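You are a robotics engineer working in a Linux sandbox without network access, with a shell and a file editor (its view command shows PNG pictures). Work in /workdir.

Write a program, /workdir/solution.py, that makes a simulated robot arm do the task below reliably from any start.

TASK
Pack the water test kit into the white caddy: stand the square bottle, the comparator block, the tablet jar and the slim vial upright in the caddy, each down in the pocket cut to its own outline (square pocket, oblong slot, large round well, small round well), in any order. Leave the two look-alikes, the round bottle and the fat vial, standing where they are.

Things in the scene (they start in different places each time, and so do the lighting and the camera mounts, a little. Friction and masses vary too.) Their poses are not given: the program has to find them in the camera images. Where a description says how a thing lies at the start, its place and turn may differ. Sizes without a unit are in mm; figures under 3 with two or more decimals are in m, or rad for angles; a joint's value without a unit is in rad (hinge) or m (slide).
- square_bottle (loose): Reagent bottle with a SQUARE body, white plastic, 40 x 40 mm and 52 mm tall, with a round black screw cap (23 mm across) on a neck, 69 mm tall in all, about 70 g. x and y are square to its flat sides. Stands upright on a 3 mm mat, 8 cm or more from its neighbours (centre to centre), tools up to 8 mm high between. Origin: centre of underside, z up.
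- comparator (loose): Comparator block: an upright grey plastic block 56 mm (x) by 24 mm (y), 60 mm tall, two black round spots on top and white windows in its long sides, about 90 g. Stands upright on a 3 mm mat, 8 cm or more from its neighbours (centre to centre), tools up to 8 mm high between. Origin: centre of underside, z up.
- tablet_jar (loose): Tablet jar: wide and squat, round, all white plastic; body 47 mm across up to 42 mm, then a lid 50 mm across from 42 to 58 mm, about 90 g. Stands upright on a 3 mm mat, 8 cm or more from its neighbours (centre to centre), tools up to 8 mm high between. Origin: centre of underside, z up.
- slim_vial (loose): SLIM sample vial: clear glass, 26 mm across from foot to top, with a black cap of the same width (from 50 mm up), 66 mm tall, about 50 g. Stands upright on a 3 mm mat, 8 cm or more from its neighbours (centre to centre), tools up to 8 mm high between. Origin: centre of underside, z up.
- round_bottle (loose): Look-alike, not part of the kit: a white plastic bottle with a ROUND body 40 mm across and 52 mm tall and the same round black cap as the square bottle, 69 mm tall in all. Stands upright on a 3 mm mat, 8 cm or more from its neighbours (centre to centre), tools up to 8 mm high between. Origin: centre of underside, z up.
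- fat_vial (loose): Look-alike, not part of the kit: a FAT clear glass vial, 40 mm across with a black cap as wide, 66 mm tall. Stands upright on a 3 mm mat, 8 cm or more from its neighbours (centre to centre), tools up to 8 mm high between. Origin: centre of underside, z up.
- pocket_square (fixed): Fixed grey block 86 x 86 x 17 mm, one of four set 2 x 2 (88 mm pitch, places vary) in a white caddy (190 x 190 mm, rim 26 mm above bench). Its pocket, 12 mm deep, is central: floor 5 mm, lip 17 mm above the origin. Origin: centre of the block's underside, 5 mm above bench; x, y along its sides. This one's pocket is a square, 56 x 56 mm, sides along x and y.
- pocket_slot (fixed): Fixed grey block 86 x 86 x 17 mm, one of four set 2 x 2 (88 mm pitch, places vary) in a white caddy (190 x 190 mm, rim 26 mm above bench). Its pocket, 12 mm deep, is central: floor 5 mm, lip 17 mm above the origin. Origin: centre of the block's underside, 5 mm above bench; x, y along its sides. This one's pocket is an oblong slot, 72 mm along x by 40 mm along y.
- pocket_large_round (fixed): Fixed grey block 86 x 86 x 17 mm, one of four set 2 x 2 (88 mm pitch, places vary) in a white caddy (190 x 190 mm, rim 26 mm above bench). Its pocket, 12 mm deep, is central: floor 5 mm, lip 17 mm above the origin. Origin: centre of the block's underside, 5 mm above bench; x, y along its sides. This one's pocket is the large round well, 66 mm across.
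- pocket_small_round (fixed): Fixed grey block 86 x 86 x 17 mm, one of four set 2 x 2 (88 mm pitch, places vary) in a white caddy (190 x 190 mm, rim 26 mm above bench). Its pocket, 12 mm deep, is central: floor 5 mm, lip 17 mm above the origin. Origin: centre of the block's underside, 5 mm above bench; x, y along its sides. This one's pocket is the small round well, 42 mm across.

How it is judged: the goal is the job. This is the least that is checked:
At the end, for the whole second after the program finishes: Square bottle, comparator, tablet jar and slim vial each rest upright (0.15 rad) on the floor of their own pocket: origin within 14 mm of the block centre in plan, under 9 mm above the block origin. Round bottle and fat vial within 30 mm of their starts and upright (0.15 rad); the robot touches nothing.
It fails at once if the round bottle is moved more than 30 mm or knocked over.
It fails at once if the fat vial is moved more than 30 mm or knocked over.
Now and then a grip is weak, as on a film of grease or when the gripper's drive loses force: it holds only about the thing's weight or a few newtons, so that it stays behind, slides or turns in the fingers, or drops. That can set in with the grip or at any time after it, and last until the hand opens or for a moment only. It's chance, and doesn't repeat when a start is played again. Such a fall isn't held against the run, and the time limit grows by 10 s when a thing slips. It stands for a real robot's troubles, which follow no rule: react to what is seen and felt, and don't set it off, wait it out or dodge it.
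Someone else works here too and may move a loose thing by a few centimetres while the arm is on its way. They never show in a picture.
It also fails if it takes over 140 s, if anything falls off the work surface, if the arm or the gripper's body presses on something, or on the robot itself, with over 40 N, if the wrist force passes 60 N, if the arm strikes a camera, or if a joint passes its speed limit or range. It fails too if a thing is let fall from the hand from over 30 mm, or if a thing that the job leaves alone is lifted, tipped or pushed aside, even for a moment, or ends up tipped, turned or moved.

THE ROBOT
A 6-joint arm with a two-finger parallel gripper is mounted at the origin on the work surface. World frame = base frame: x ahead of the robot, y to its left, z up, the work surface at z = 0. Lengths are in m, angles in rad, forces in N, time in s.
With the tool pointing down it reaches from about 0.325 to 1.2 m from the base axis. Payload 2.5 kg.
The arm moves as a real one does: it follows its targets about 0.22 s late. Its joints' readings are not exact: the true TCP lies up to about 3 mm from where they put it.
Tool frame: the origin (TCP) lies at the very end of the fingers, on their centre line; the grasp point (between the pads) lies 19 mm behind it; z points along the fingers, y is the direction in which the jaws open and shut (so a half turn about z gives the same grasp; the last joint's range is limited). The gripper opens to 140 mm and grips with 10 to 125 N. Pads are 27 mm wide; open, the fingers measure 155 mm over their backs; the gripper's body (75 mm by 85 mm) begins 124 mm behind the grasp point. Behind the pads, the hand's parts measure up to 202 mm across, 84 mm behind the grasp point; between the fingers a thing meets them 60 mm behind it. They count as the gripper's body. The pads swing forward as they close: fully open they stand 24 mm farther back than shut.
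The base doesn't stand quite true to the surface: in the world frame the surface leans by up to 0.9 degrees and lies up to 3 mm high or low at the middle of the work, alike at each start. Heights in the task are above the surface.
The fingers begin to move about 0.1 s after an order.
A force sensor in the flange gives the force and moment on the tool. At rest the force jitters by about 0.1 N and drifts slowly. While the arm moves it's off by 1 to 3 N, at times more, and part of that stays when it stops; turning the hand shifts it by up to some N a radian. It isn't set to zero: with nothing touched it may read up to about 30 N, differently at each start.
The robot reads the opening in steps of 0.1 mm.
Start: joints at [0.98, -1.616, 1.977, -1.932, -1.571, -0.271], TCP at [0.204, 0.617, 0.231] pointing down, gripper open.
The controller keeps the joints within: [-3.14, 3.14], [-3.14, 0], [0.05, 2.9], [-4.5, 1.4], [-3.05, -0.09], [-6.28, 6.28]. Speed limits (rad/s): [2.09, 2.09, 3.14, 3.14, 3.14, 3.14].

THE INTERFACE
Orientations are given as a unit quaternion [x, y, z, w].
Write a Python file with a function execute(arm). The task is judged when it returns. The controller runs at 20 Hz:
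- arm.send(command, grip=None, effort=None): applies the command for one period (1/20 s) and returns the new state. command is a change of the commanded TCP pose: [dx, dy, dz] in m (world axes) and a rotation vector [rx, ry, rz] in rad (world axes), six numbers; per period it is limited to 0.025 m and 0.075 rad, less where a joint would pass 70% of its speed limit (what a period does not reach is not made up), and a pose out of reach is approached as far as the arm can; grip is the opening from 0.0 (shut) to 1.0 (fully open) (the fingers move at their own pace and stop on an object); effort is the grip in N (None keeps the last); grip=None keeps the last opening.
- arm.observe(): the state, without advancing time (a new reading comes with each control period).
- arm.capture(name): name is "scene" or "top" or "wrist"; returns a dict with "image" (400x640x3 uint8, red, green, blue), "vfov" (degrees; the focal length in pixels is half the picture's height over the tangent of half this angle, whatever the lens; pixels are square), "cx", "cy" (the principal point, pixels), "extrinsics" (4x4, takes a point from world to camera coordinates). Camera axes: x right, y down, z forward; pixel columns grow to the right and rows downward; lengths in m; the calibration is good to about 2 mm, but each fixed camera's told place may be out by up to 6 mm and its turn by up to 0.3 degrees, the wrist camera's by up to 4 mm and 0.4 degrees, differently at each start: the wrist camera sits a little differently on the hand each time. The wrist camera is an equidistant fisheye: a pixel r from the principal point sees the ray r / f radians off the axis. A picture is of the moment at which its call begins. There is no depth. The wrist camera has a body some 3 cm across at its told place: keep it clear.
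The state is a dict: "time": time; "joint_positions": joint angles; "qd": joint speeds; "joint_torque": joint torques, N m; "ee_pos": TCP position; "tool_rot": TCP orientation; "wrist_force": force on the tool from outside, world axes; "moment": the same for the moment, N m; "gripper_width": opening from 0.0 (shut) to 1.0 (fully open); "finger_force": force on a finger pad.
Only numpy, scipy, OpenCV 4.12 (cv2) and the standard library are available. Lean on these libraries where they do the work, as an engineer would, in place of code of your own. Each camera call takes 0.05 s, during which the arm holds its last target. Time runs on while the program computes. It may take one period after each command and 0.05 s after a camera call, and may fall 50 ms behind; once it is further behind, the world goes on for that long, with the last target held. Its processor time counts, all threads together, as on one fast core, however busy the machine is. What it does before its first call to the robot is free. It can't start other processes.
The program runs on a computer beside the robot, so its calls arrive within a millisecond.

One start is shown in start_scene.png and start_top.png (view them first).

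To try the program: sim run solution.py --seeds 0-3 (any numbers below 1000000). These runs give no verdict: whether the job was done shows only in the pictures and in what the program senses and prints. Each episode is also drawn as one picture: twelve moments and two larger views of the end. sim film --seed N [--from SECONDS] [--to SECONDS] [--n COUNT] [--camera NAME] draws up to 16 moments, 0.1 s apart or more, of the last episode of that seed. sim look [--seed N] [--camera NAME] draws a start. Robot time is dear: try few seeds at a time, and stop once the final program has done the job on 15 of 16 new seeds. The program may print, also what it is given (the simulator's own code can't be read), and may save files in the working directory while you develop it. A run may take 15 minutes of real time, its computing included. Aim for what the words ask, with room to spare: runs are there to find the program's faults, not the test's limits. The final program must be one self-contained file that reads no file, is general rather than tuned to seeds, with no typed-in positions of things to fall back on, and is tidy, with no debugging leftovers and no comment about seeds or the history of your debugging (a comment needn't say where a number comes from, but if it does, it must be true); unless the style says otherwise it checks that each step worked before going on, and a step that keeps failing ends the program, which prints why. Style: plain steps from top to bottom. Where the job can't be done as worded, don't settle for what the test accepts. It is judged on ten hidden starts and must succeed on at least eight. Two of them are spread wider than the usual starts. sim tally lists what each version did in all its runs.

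View /workdir/start_scene.png

View /workdir/start_top.png

```bash
cd /workdir; ls -la; sim --help; sim run --help; sim look --help; sim film --help; nproc; python3 -V
```

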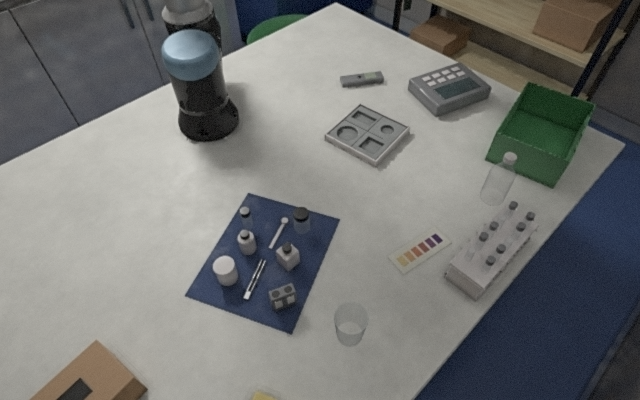

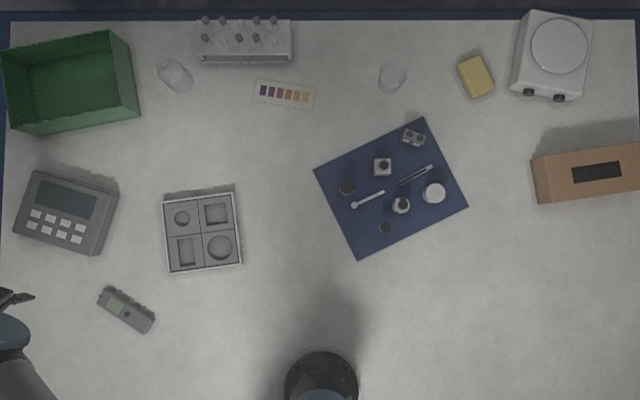

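```text
total 648
drwxr-xr-x  3 agent agent   4096 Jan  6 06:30 .
drwxr-xr-x 23 root  root    4096 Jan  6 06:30 ..
drwxr-xr-x  2 agent agent   4096 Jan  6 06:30 pics
-rw-r--r--  1 agent agent 349245 Jan  1  1970 start_scene.png
-rw-r--r--  1 agent agent 298581 Jan  1  1970 start_top.png
usage: sim [-h] {run,look,film,tally} ...

positional arguments:
  {run,look,film,tally}

options:
  -h, --help            show this help message and exit
usage: sim run [-h] [--seeds SEEDS] [--film] program

positional arguments:
  program

options:
  -h, --help     show this help message and exit
  --seeds SEEDS
  --film
usage: sim look [-h] [--seed SEED] [--camera CAMERA]

options:
  -h, --help       show this help message and exit
  --seed SEED
  --camera CAMERA
usage: sim film [-h] [--seed SEED] [--from START] [--to STOP] [--n N]
                [--camera CAMERA]

options:
  -h, --help       show this help message and exit
  --seed SEED
  --from START
  --to STOP
  --n N
  --camera CAMERA
4
Python 3.13.15
```

```bash
cd /workdir; for s in 1 2 3 4 5 6; do sim look --seed $s --camera top; done; sim look --seed 1 --camera wrist; ls pics; sim tally
```

```text
picture: /workdir/pics/look_1.png
picture: /workdir/pics/look_2.png
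picture: /workdir/pics/look_3.png
picture: /workdir/pics/look_4.png
picture: /workdir/pics/look_5.png
picture: /workdir/pics/look_6.png
picture: /workdir/pics/look_7.png
look_1.png
look_2.png
look_3.png
look_4.png
look_5.png
look_6.png
look_7.png
no runs yet
```

```bash
cd /workdir; python3 -c "
import cv2,numpy as np
I=[cv2.imread(f'pics/look_{i}.png') for i in range(1,8)]
print([i.shape for i in I])
cv2.imwrite('m.png',np.vstack([np.hstack(I[0:2]),np.hstack(I[2:4]),np.hstack(I[4:6])]))"
```

View /workdir/m.png

View /workdir/pics/look_7.png

```text
[(400, 640, 3), (400, 640, 3), (400, 640, 3), (400, 640, 3), (400, 640, 3), (400, 640, 3), (400, 640, 3)]
```

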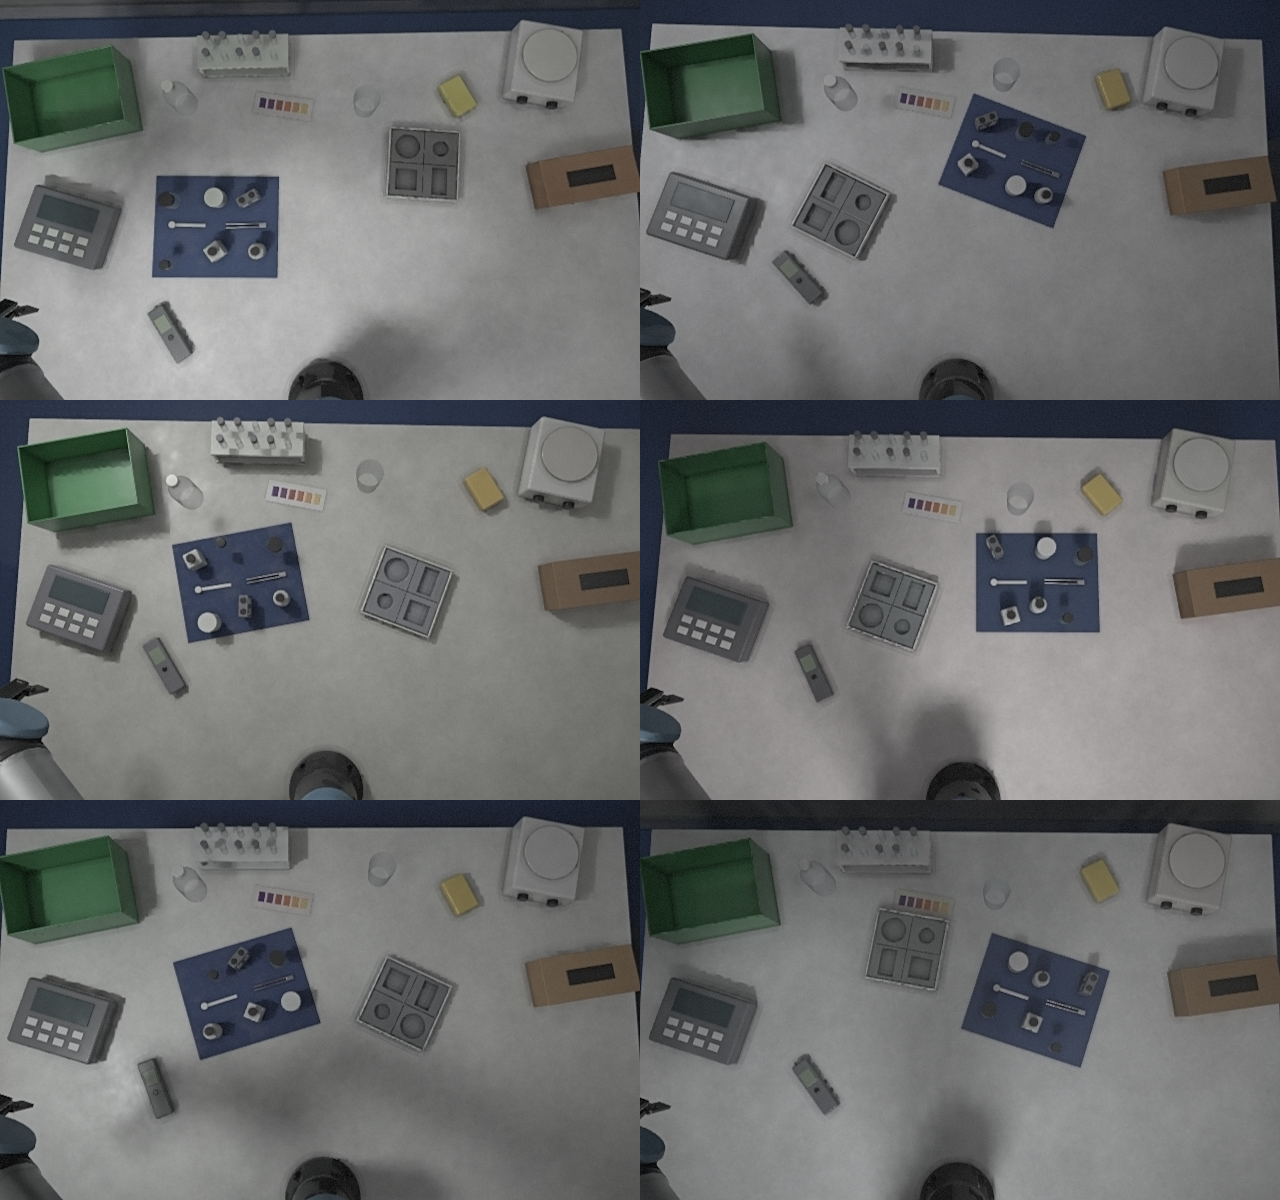

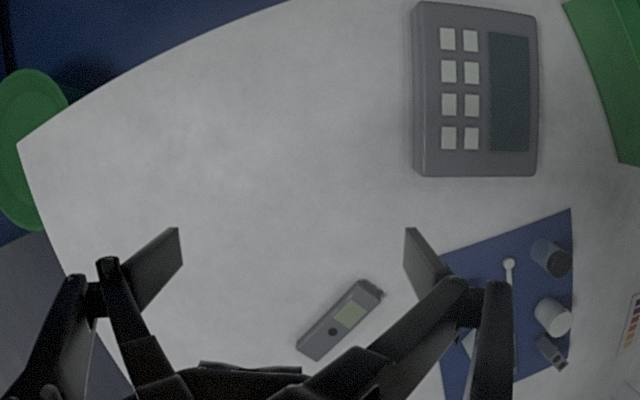

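```bash
cd /workdir; mkdir -p d; cat > p0.py <<'E'
import numpy as np, pickle, time
from scipy.spatial.transform import Rotation as R
np.set_printoptions(precision=4,suppress=True)
def execute(arm):
    s=arm.observe(); print(s)
    D={}
    for n in ('top','scene','wrist'):
        c=arm.capture(n); D[n]=c
        T=np.linalg.inv(c['extrinsics'])
        print(n,c['vfov'],c['cx'],c['cy'],list(c));print(T)
    H=np.eye(4);H[:3,:3]=R.from_quat(s['tool_rot']).as_matrix();H[:3,3]=s['ee_pos']
    print(H);print(np.linalg.inv(H)@T)
    pickle.dump(D,open('d/start_%d.pk'%(time.time()*1000%1e8),'wb'))
    for i in range(40):
        s=arm.send(np.zeros(6),grip=0.0,effort=30); print(round(s['time'],2),s['gripper_width'],s['finger_force'],s['ee_pos'])
E
sim run p0.py --seeds 1; ls d pics
```

```text
seed 1: ran (3.45 s)
  peaks (forces smoothed over 0.04 s; joint_speed as a share of its limit): {'wrist_N': 0.33, 'joint_speed': 0.0}
  printed:
    {'time': 0.0, 'joint_positions': array([ 0.98  , -1.6163,  1.9774, -1.9319, -1.5708, -0.271 ]), 'qd': array([-0.0007,  0.0006, -0.0031, -0.0003,  0.0039,  0.0033]), 'joint_torque': array([  0.3335, -40.6994, -44.6328,  -4.266 ,   0.0283,   0.0144]), 'ee_pos': array([0.2044, 0.6171, 0.2312]), 'tool_rot': array([ 0.8107,  0.5855,  0.    , -0.    ]), 'wrist_force': array([  2.0694, -13.1813,  -5.9806]), 'moment': array([-0.1447,  0.0497, -0.1525]), 'finger_force': 0.0, 'gripper_width': 1.0003999999999997}
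    top 48.072705301840045 325.6727625053419 189.06354500214007 ['image', 'vfov', 'cx', 'cy', 'extrinsics']
    [[-0.0201 -0.9935  0.1119  0.3986]
     [-0.9998  0.0202 -0.     -0.0026]
     [-0.0022 -0.1119 -0.9937  1.1935]
     [ 0.      0.      0.      1.    ]]
    scene 50.88882035641045 325.3606697149107 199.2928152884698 ['image', 'vfov', 'cx', 'cy', 'extrinsics']
    [[ 0.6955  0.5693 -0.4383  1.0064]
     [ 0.7184 -0.542   0.436  -0.4757]
     [ 0.0106 -0.6182 -0.786   0.8973]
     [ 0.      0.      0.      1.    ]]
    wrist 58.994073815158956 325.35922920387037 197.18286321174503 ['image', 'vfov', 'cx', 'cy', 'extrinsics']
    [[ 0.9498 -0.3045 -0.0719  0.2481]
     [-0.3128 -0.9238 -0.2208  0.6857]
     [ 0.0008  0.2322 -0.9727  0.4544]
     [ 0.      0.      0.      1.    ]]
    [[ 0.3144  0.9493  0.      0.2044]
     [ 0.9493 -0.3144  0.      0.6171]
     [ 0.     -0.     -1.      0.2312]
     [ 0.      0.      0.      1.    ]]
    [[ 0.0016 -0.9727 -0.2322  0.0789]
     [ 1.      0.0014  0.0012  0.0199]
     [-0.0008 -0.2322  0.9727 -0.2232]
     [ 0.      0.      0.      1.    ]]
    0.2 1.0003999999999997 0.0 [0.2044 0.6171 0.2312]
    0.25 1.0003999999999997 0.0 [0.2044 0.6171 0.2312]
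    0.3 0.9289428571428571 0.0 [0.2044 0.6171 0.2312]
    0.35 0.8409285714285714 0.0 [0.2044 0.6171 0.2312]
    0.4 0.7511714285714285 0.0 [0.2043 0.617  0.2312]
    0.45 0.6622857142857143 0.0 [0.2044 0.6171 0.2312]
    0.5 0.5725285714285714 0.0 [0.2044 0.617  0.2312]
    0.55 0.48364285714285704 0.0 [0.2043 0.6171 0.2312]
    0.6 0.39388571428571423 0.0 [0.2043 0.6171 0.2312]
    0.65 0.305 0.0 [0.2044 0.6171 0.2312]
    0.7 0.21524285714285712 0.0 [0.2044 0.6171 0.2312]
    0.75 0.12635714285714286 0.0 [0.2044 0.6171 0.2312]
    0.8 0.036599999999999994 0.0 [0.2044 0.617  0.2312]
    0.85 0.0008714285714285713 0.0 [0.2044 0.617  0.2312]
    0.9 0.0 0.0 [0.2044 0.6171 0.2312]
    0.95 0.0 0.0 [0.2044 0.6171 0.2312]
    1.0 0.0 0.0 [0.2044 0.6171 0.2312]
    1.05 0.0 0.0 [0.2043 0.6171 0.2312]
    1.1 0.0 0.0 [0.2043 0.617  0.2312]
    1.15 0.0 0.0 [0.2044 0.6171 0.2312]
    1.2 0.0 0.0 [0.2044 0.6171 0.2312]
    1.25 0.0 0.0 [0.2043 0.617  0.2312]
    1.3 0.0 0.0 [0.2044 0.6171 0.2312]
    1.35 0.0 0.0 [0.2043 0.6171 0.2312]
    1.4 0.0 0.0 [0.2044 0.6171 0.2312]
    1.45 0.0 0.0 [0.2043 0.617  0.2312]
    1.5 0.0 0.0 [0.2043 0.6171 0.2312]
    1.55 0.0 0.0 [0.2044 0.617  0.2312]
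    1.6 0.0 0.0 [0.2044 0.6171 0.2312]
    1.65 0.0 0.0 [0.2044 0.617  0.2312]
    1.7 0.0 0.0 [0.2044 0.6171 0.2312]
    1.75 0.0 0.0 [0.2044 0.6171 0.2312]
    1.8 0.0 0.0 [0.2044 0.6171 0.2312]
    1.85 0.0 0.0 [0.2043 0.6171 0.2312]
    1.9 0.0 0.0 [0.2043 0.6171 0.2312]
    1.95 0.0 0.0 [0.2044 0.6171 0.2312]
    2.0 0.0 0.0 [0.2043 0.6171 0.2312]
    2.05 0.0 0.0 [0.2044 0.6171 0.2312]
    2.1 0.0 0.0 [0.2044 0.6171 0.2312]
    2.15 0.0 0.0 [0.2044 0.6171 0.2312]
seed 1 drawn, picture: /workdir/pics/film_1_1.png
1 run
d:
start_17096198.pk

pics:
film_1_1.png
look_1.png
look_2.png
look_3.png
look_4.png
look_5.png
look_6.png
look_7.png
```

```bash
cd /workdir; for s in 7 8 9 10 11 12 13 14 15 16 17 18; do sim look --seed $s --camera top; done >/dev/null; cp start_top.png pics/look_0.png
cat > v0.py <<'E'
import cv2,numpy as np,pickle,glob
c=pickle.load(open(glob.glob('d/start*')[0],'rb'))['top']
f=200/np.tan(np.radians(c['vfov'])/2);E=c['extrinsics']
out=[]
xs=np.arange(0.2,1.0,.002);ys=np.arange(-.65,.65,.002)
X,Y=np.meshgrid(xs,ys,indexing='ij');P=np.stack([X,Y,X*0+.022],-1)@E[:3,:3].T+E[:3,3]
u=(f*P[...,0]/P[...,2]+c['cx']).astype('f4');v=(f*P[...,1]/P[...,2]+c['cy']).astype('f4')
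for i in range(8,20):
    im=cv2.imread(f'pics/look_{i}.png');out.append(cv2.remap(im,u,v,cv2.INTER_CUBIC)[::-1,::-1])
cv2.imwrite('m.png',np.vstack([np.hstack(out[i:i+3]) for i in range(0,12,3)]))
E
python3 v0.py
```

View /workdir/m.png

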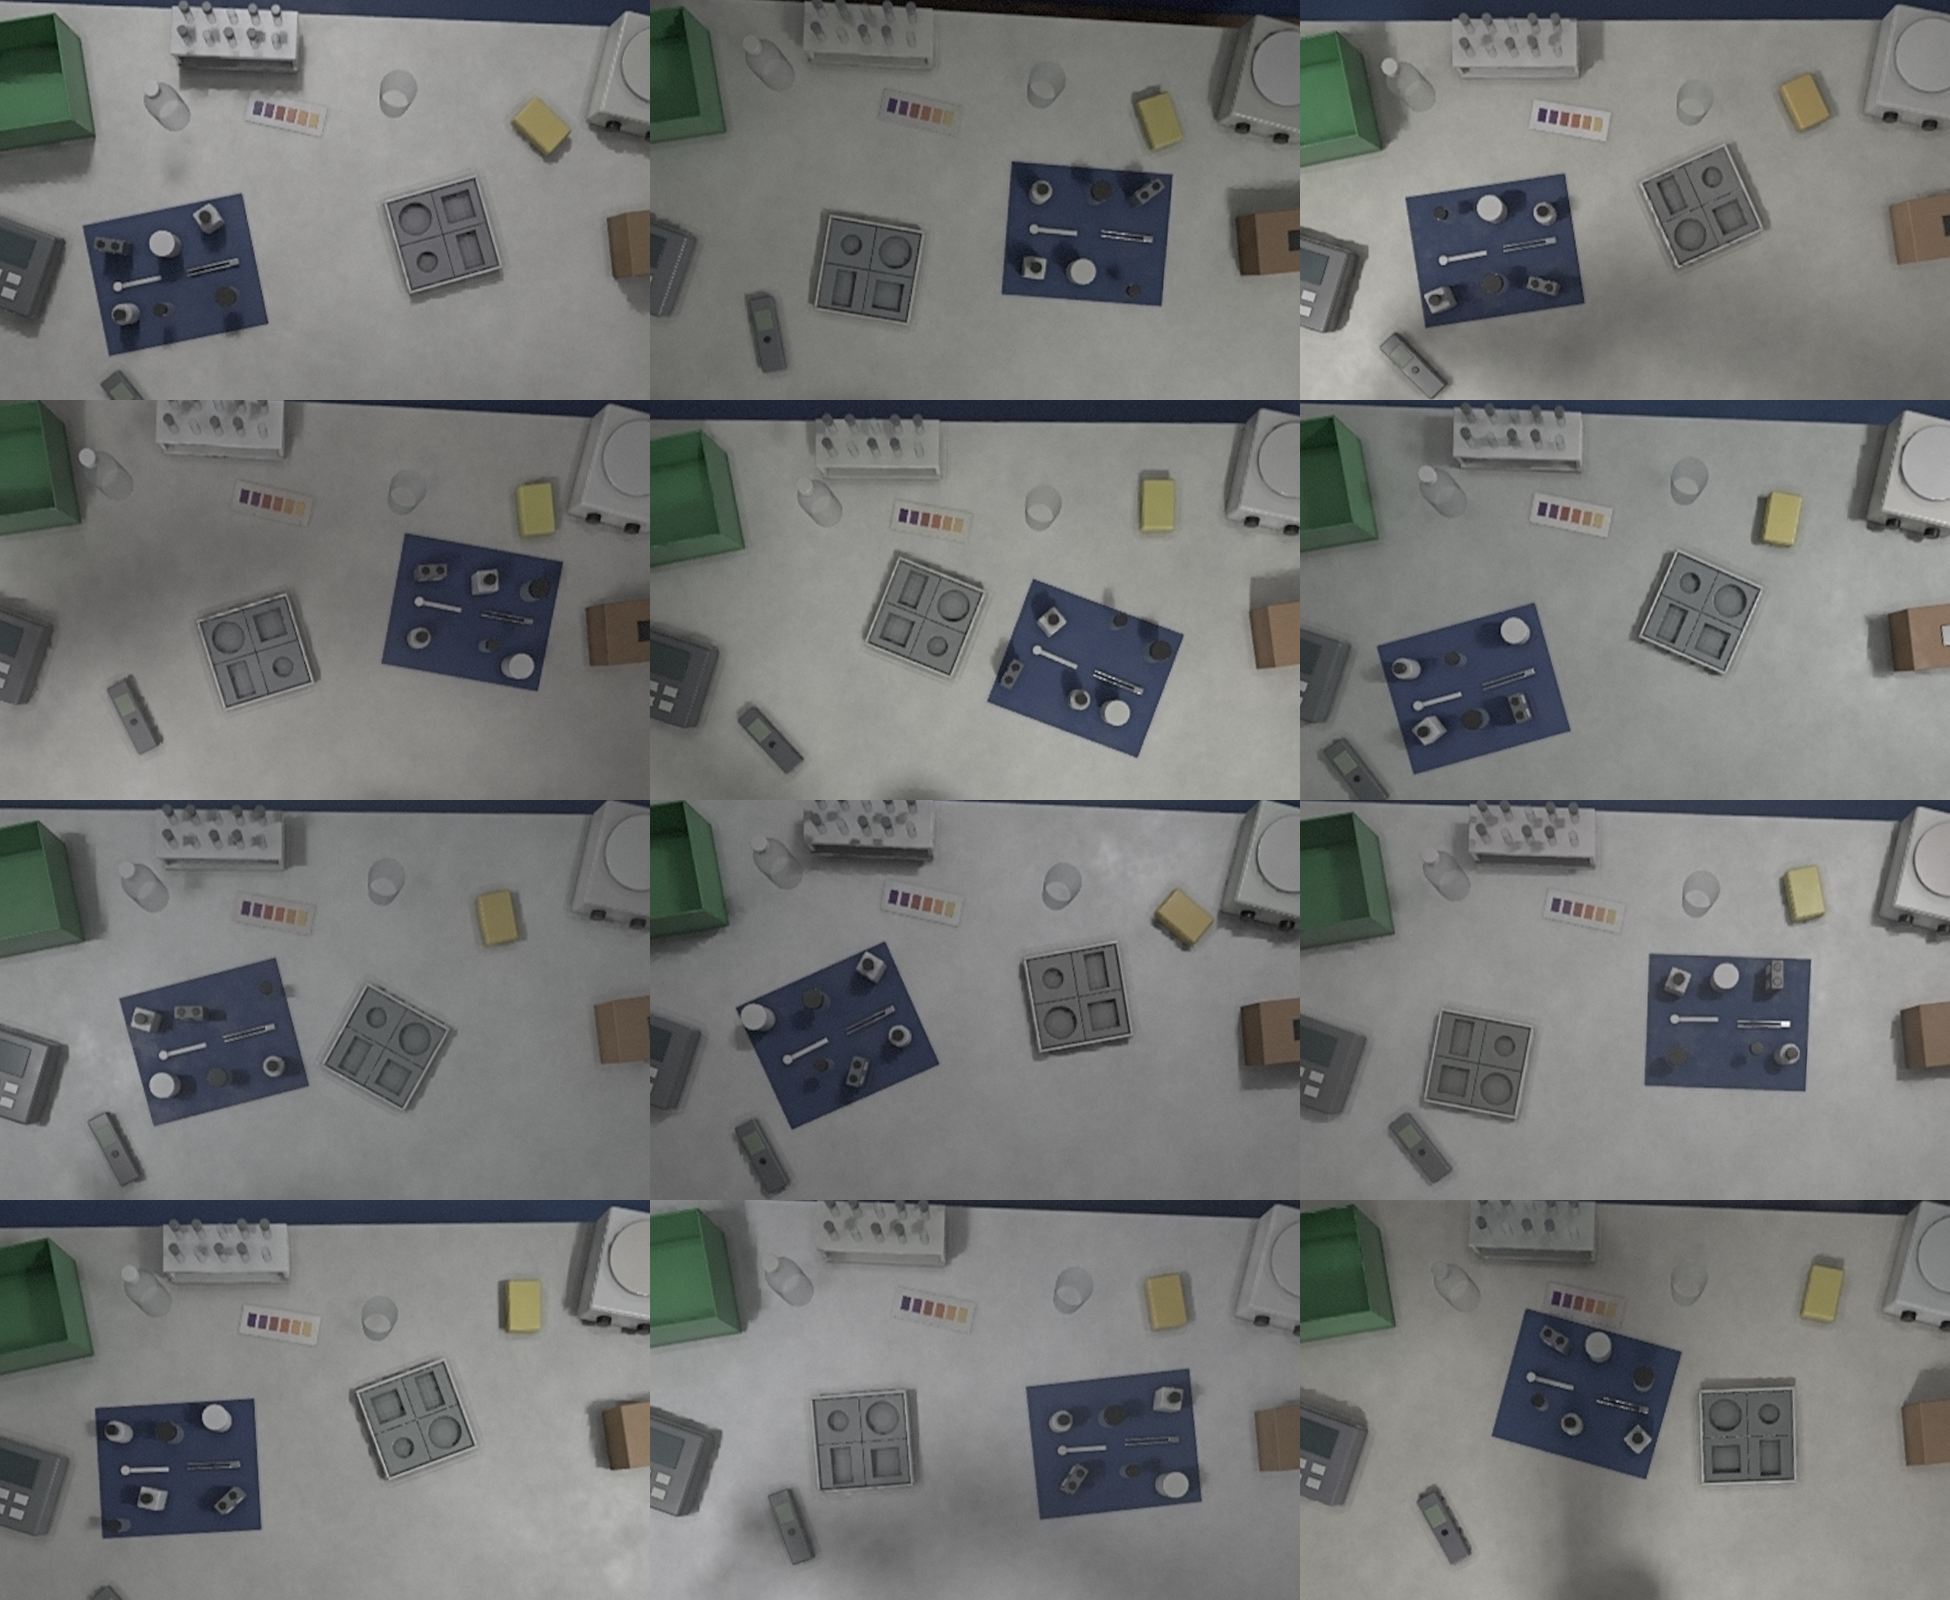

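```bash
cd /workdir; cat > p1.py <<'E'
import numpy as np, pickle, time, cv2
from scipy.spatial.transform import Rotation as R
np.set_printoptions(precision=4,suppress=True)
def rect(c,z):
    f=200/np.tan(np.radians(c['vfov'])/2);E=c['extrinsics']
    xs=np.arange(0.2,1.0,.002);ys=np.arange(-.65,.65,.002)
    X,Y=np.meshgrid(xs,ys,indexing='ij');P=np.stack([X,Y,X*0+z],-1)@E[:3,:3].T+E[:3,3]
    u=(f*P[...,0]/P[...,2]+c['cx']).astype('f4');v=(f*P[...,1]/P[...,2]+c['cy']).astype('f4')
    return cv2.remap(c['image'],u,v,cv2.INTER_LINEAR,borderMode=cv2.BORDER_REPLICATE),xs,ys
def coarse(c):
    im,xs,ys=rect(c,0.003);im=cv2.GaussianBlur(im,(0,0),1).astype('f4')
    m=(im[...,2]>1.3*im[...,0]+3).astype('u1');m=cv2.morphologyEx(m,cv2.MORPH_OPEN,np.ones((5,5)))
    cs=cv2.findContours(m,cv2.RETR_EXTERNAL,cv2.CHAIN_APPROX_SIMPLE)[0]
    (u,v),(w,h),a=max((cv2.minAreaRect(k) for k in cs),key=lambda r:min(r[1]))
    mat=np.array([xs[0]+v*.002,ys[0]+u*.002]);print('mat',mat,w*2,h*2,a)
    im,xs,ys=rect(c,0.024);g=np.log(im.mean(2).astype('f4')+5)
    k=np.arange(-52,53)*2.;A,B=np.meshgrid(k,k,indexing='ij');best=(-1,)
    for a in np.radians(np.arange(0,90,4)):
        p=abs(A*np.cos(a)+B*np.sin(a));q=abs(-A*np.sin(a)+B*np.cos(a));r=np.maximum(p,q)
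        t=np.where(r<88,.35,np.where(r<91,0,np.where(r<95,1,.8)));t[np.minimum(p,q)<1.5]*=.5;t[r>95]=.8
        s=cv2.matchTemplate(g,cv2.GaussianBlur(t.astype('f4'),(0,0),.8),cv2.TM_CCOEFF_NORMED)
        _,mx,_,l=cv2.minMaxLoc(s)
        best=max(best,(mx,xs[l[1]+52],ys[l[0]+52],a))
    print('caddy',best)
    return mat,np.array(best[1:3])
def down(yaw): return R.from_euler('z',yaw)*R.from_euler('x',np.pi)
def execute(arm):
    top=arm.capture('top');mat,cad=coarse(top)
    s=arm.observe();P=[s['ee_pos'].copy(),R.from_quat(s['tool_rot'])]
    def go(p,r):
        p=np.array(p);d=p-P[0];w=(r*P[1].inv()).as_rotvec()
        n=int(max(np.linalg.norm(d)/.018,np.linalg.norm(w)/.065)*1.5)+2
        t=np.linspace(0,1,n+1);k=np.diff(t*t*(3-2*t))
        for a in k: s=arm.send(np.r_[d*a,w*a])
        P[:]=p,r;L=[]
        for i in range(14):
            s=arm.send(np.zeros(6));L.append(np.linalg.norm(s['ee_pos']-p)*1e3)
        print(np.round(L,1),(R.from_quat(s['tool_rot'])*r.inv()).magnitude(),s['wrist_force']);return s
    D=[]
    for name,c in sorted((('mat',mat),('cad',cad)),key=lambda t:-t[1][1]):
        for yaw,h,o in ((0,.2,.04),(0,.12,.04),(1.57,.12,.04),(-1.0,.12,.0)):
            s=go([c[0]-o*np.cos(yaw),c[1]-o*np.sin(yaw),h],down(yaw));D.append((name,s,arm.capture('wrist')))
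    pickle.dump((top,mat,cad,D),open('d/v_%d.pk'%(time.time()*1000%1e8),'wb'))
E
sim run p1.py --seeds 1-3; python3 -c "
import pickle,glob,cv2,numpy as np
for i,f in enumerate(sorted(glob.glob('d/v_*'))):
    D=pickle.load(open(f,'rb'))[3];I=[d[2]['image'][...,::-1] for d in D]
    cv2.imwrite(f'm{i}.png',np.vstack([np.hstack(I[k:k+2]) for k in range(0,8,2)]))
"
```

View /workdir/m0.png

```text
seed 1: ran (22.21 s, 0.06 s of it while the program computed)
  peaks (forces smoothed over 0.04 s; joint_speed as a share of its limit): {'wrist_N': 1.78, 'joint_speed': 0.41}
  printed:
    mat [0.4408 0.2901] 321.68975830078125 261.53851318359375 1.3803540468215942
    caddy (0.7595390677452087, np.float64(0.5940000000000003), np.float64(-0.2619999999999997), np.float64(1.4660765716752369))
    [14.2  9.4  6.1  3.9  2.5  1.5  1.   0.6  0.4  0.3  0.1  0.1  0.1  0. ] 0.00013179677470174912 [ -3.357  -12.681   -6.2198]
    [27.4 18.4 11.9  7.6  4.8  3.   1.9  1.2  0.7  0.4  0.3  0.2  0.1  0.1] 1.548005008308001e-05 [ -2.9913 -12.7744  -5.6651]
    [1.6 1.1 0.7 0.4 0.3 0.2 0.1 0.1 0.  0.  0.  0.  0.  0. ] 0.00011650959043573242 [  2.4921 -11.634   -6.134 ]
    [0.5 0.3 0.2 0.1 0.1 0.1 0.  0.  0.  0.  0.  0.  0.  0. ] 9.487503007723256e-05 [-5.0941 -9.595  -5.8295]
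    [10.1  6.7  4.3  2.8  1.7  1.1  0.7  0.4  0.3  0.2  0.1  0.1  0.1  0. ] 6.344667735128817e-05 [ -3.0433 -12.8225  -5.9499]
    [27.4 18.4 11.9  7.6  4.8  3.   1.8  1.2  0.7  0.5  0.3  0.2  0.1  0.1] 6.131116079337075e-05 [ -3.1714 -12.9606  -5.8264]
    [1.6 1.1 0.7 0.4 0.3 0.2 0.1 0.1 0.  0.  0.  0.  0.  0. ] 0.00012222403940224887 [  2.6532 -11.9866  -5.592 ]
    [0.4 0.3 0.2 0.1 0.1 0.  0.  0.  0.  0.  0.  0.  0.  0. ] 6.879328321516858e-05 [ -4.757  -10.1381  -6.0737]
seed 2: ran (21.81 s, 0.06 s of it while the program computed)
  peaks (forces smoothed over 0.04 s; joint_speed as a share of its limit): {'wrist_N': 1.78, 'joint_speed': 0.43}
  printed:
    mat [ 0.6222 -0.142 ] 323.5501403808594 264.107666015625 20.08197593688965
    caddy (0.6295039057731628, np.float64(0.46600000000000025), np.float64(0.2880000000000008), np.float64(1.117010721276371))
    [13.3  8.8  5.7  3.6  2.3  1.5  0.9  0.6  0.3  0.2  0.1  0.1  0.1  0. ] 0.00014351538307491072 [ -2.3663  -5.8173 -19.8439]
    [27.4 18.4 11.9  7.6  4.9  3.   1.9  1.2  0.8  0.5  0.3  0.2  0.1  0.1] 5.8725464690510434e-05 [ -2.0847  -6.0551 -19.2925]
    [1.6 1.1 0.7 0.4 0.3 0.2 0.1 0.1 0.  0.  0.  0.  0.  0. ] 0.00012171498832898775 [ -0.5612  -4.5483 -20.0539]
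    [0.5 0.3 0.2 0.1 0.1 0.1 0.  0.  0.  0.  0.  0.  0.  0. ] 0.00010304247401634764 [ -3.4122  -5.3377 -20.0571]
    [12.4  8.2  5.3  3.3  2.1  1.3  0.8  0.5  0.3  0.2  0.1  0.1  0.1  0. ] 0.00012854305691120503 [ -2.3226  -6.063  -20.0132]
    [27.4 18.4 11.9  7.6  4.8  3.   1.9  1.2  0.7  0.5  0.3  0.2  0.1  0.1] 3.06392620836939e-05 [ -2.0619  -6.2038 -19.9271]
    [1.6 1.1 0.7 0.4 0.3 0.2 0.1 0.1 0.  0.  0.  0.  0.  0. ] 0.00014024975512076857 [ -0.0862  -4.3182 -19.9889]
    [0.5 0.3 0.2 0.1 0.1 0.1 0.  0.  0.  0.  0.  0.  0.  0. ] 0.0001275188733586784 [ -3.5843  -5.2987 -20.198 ]
seed 3: ran (21.42 s, 0.07 s of it while the program computed)
  peaks (forces smoothed over 0.04 s; joint_speed as a share of its limit): {'wrist_N': 1.76, 'joint_speed': 0.41}
  printed:
    mat [0.5305 0.2395] 261.54461669921875 321.4955139160156 77.87625885009766
    caddy (0.5707848072052002, np.float64(0.5840000000000003), np.float64(0.1760000000000007), np.float64(0.20943951023931956))
    [11.9  7.9  5.1  3.3  2.1  1.3  0.8  0.5  0.3  0.2  0.1  0.1  0.1  0. ] 0.00012475581929071155 [ 6.7487 -1.4908  0.1789]
    [27.4 18.4 11.9  7.6  4.8  3.   1.9  1.2  0.8  0.5  0.3  0.2  0.1  0.1] 3.989886668414783e-05 [ 6.7765 -1.3563  0.4302]
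    [1.6 1.1 0.7 0.5 0.3 0.2 0.1 0.1 0.1 0.  0.1 0.  0.  0. ] 0.0001122843826634183 [6.1503 0.3106 0.7549]
    [0.4 0.3 0.2 0.1 0.1 0.  0.  0.  0.  0.  0.  0.  0.  0. ] 0.00010417470416894151 [ 5.6301 -2.6476  0.2411]
    [6.3 4.2 2.7 1.7 1.1 0.7 0.4 0.3 0.2 0.1 0.1 0.1 0.1 0. ] 0.00015928951907680252 [ 6.7092 -1.7858 -0.0797]
    [27.4 18.4 11.9  7.7  4.8  3.   1.9  1.2  0.7  0.5  0.3  0.2  0.1  0.1] 5.3198277899101335e-05 [ 6.7604 -1.6365  0.3479]
    [1.7 1.1 0.7 0.5 0.3 0.2 0.1 0.1 0.1 0.  0.  0.  0.  0. ] 0.00012314375068382764 [5.9667 0.0896 0.5317]
    [0.4 0.3 0.2 0.1 0.1 0.  0.  0.  0.  0.  0.  0.  0.  0. ] 0.00014518812802977507 [ 5.7725 -2.4729  0.2932]
seed 1 drawn, picture: /workdir/pics/film_4_1.png
seed 2 drawn, picture: /workdir/pics/film_4_2.png
seed 3 drawn, picture: /workdir/pics/film_4_3.png
3 run
```

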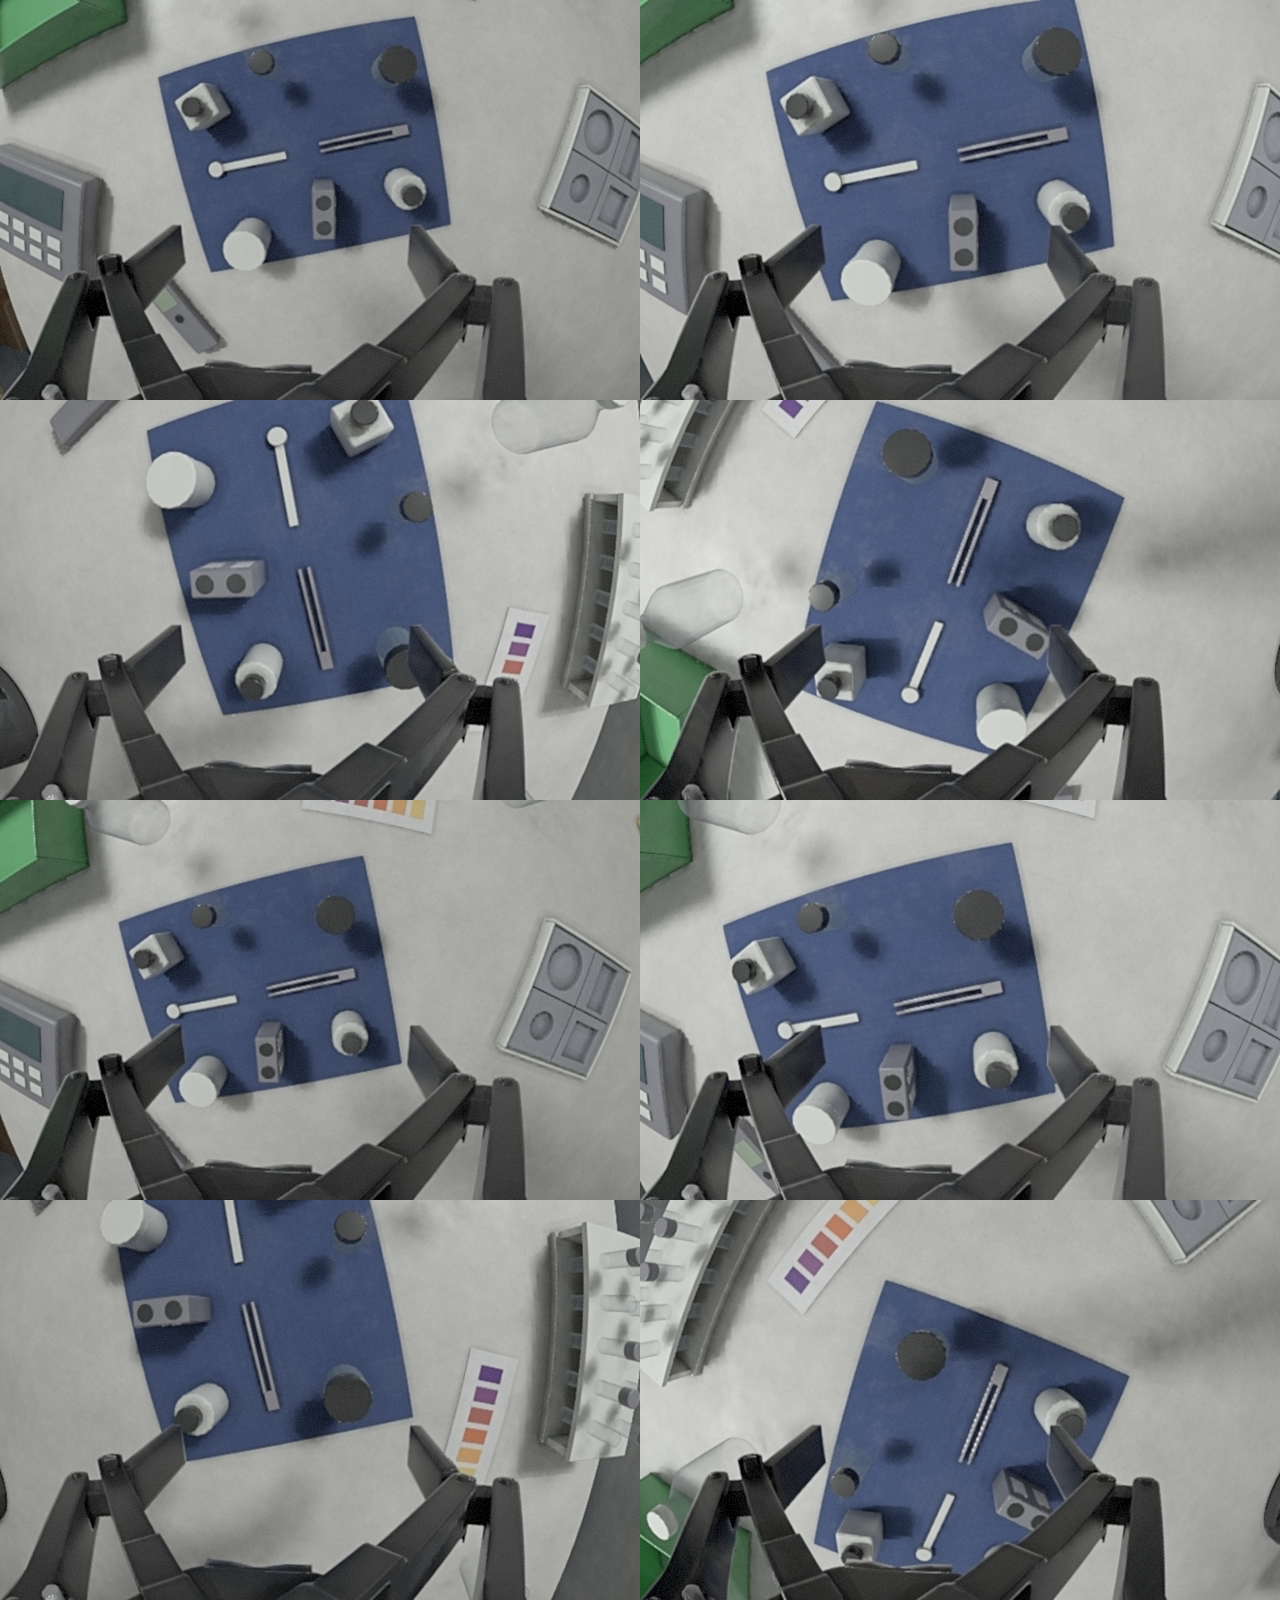

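View /workdir/m1.png

View /workdir/m2.png

View /workdir/pics/film_4_1.png

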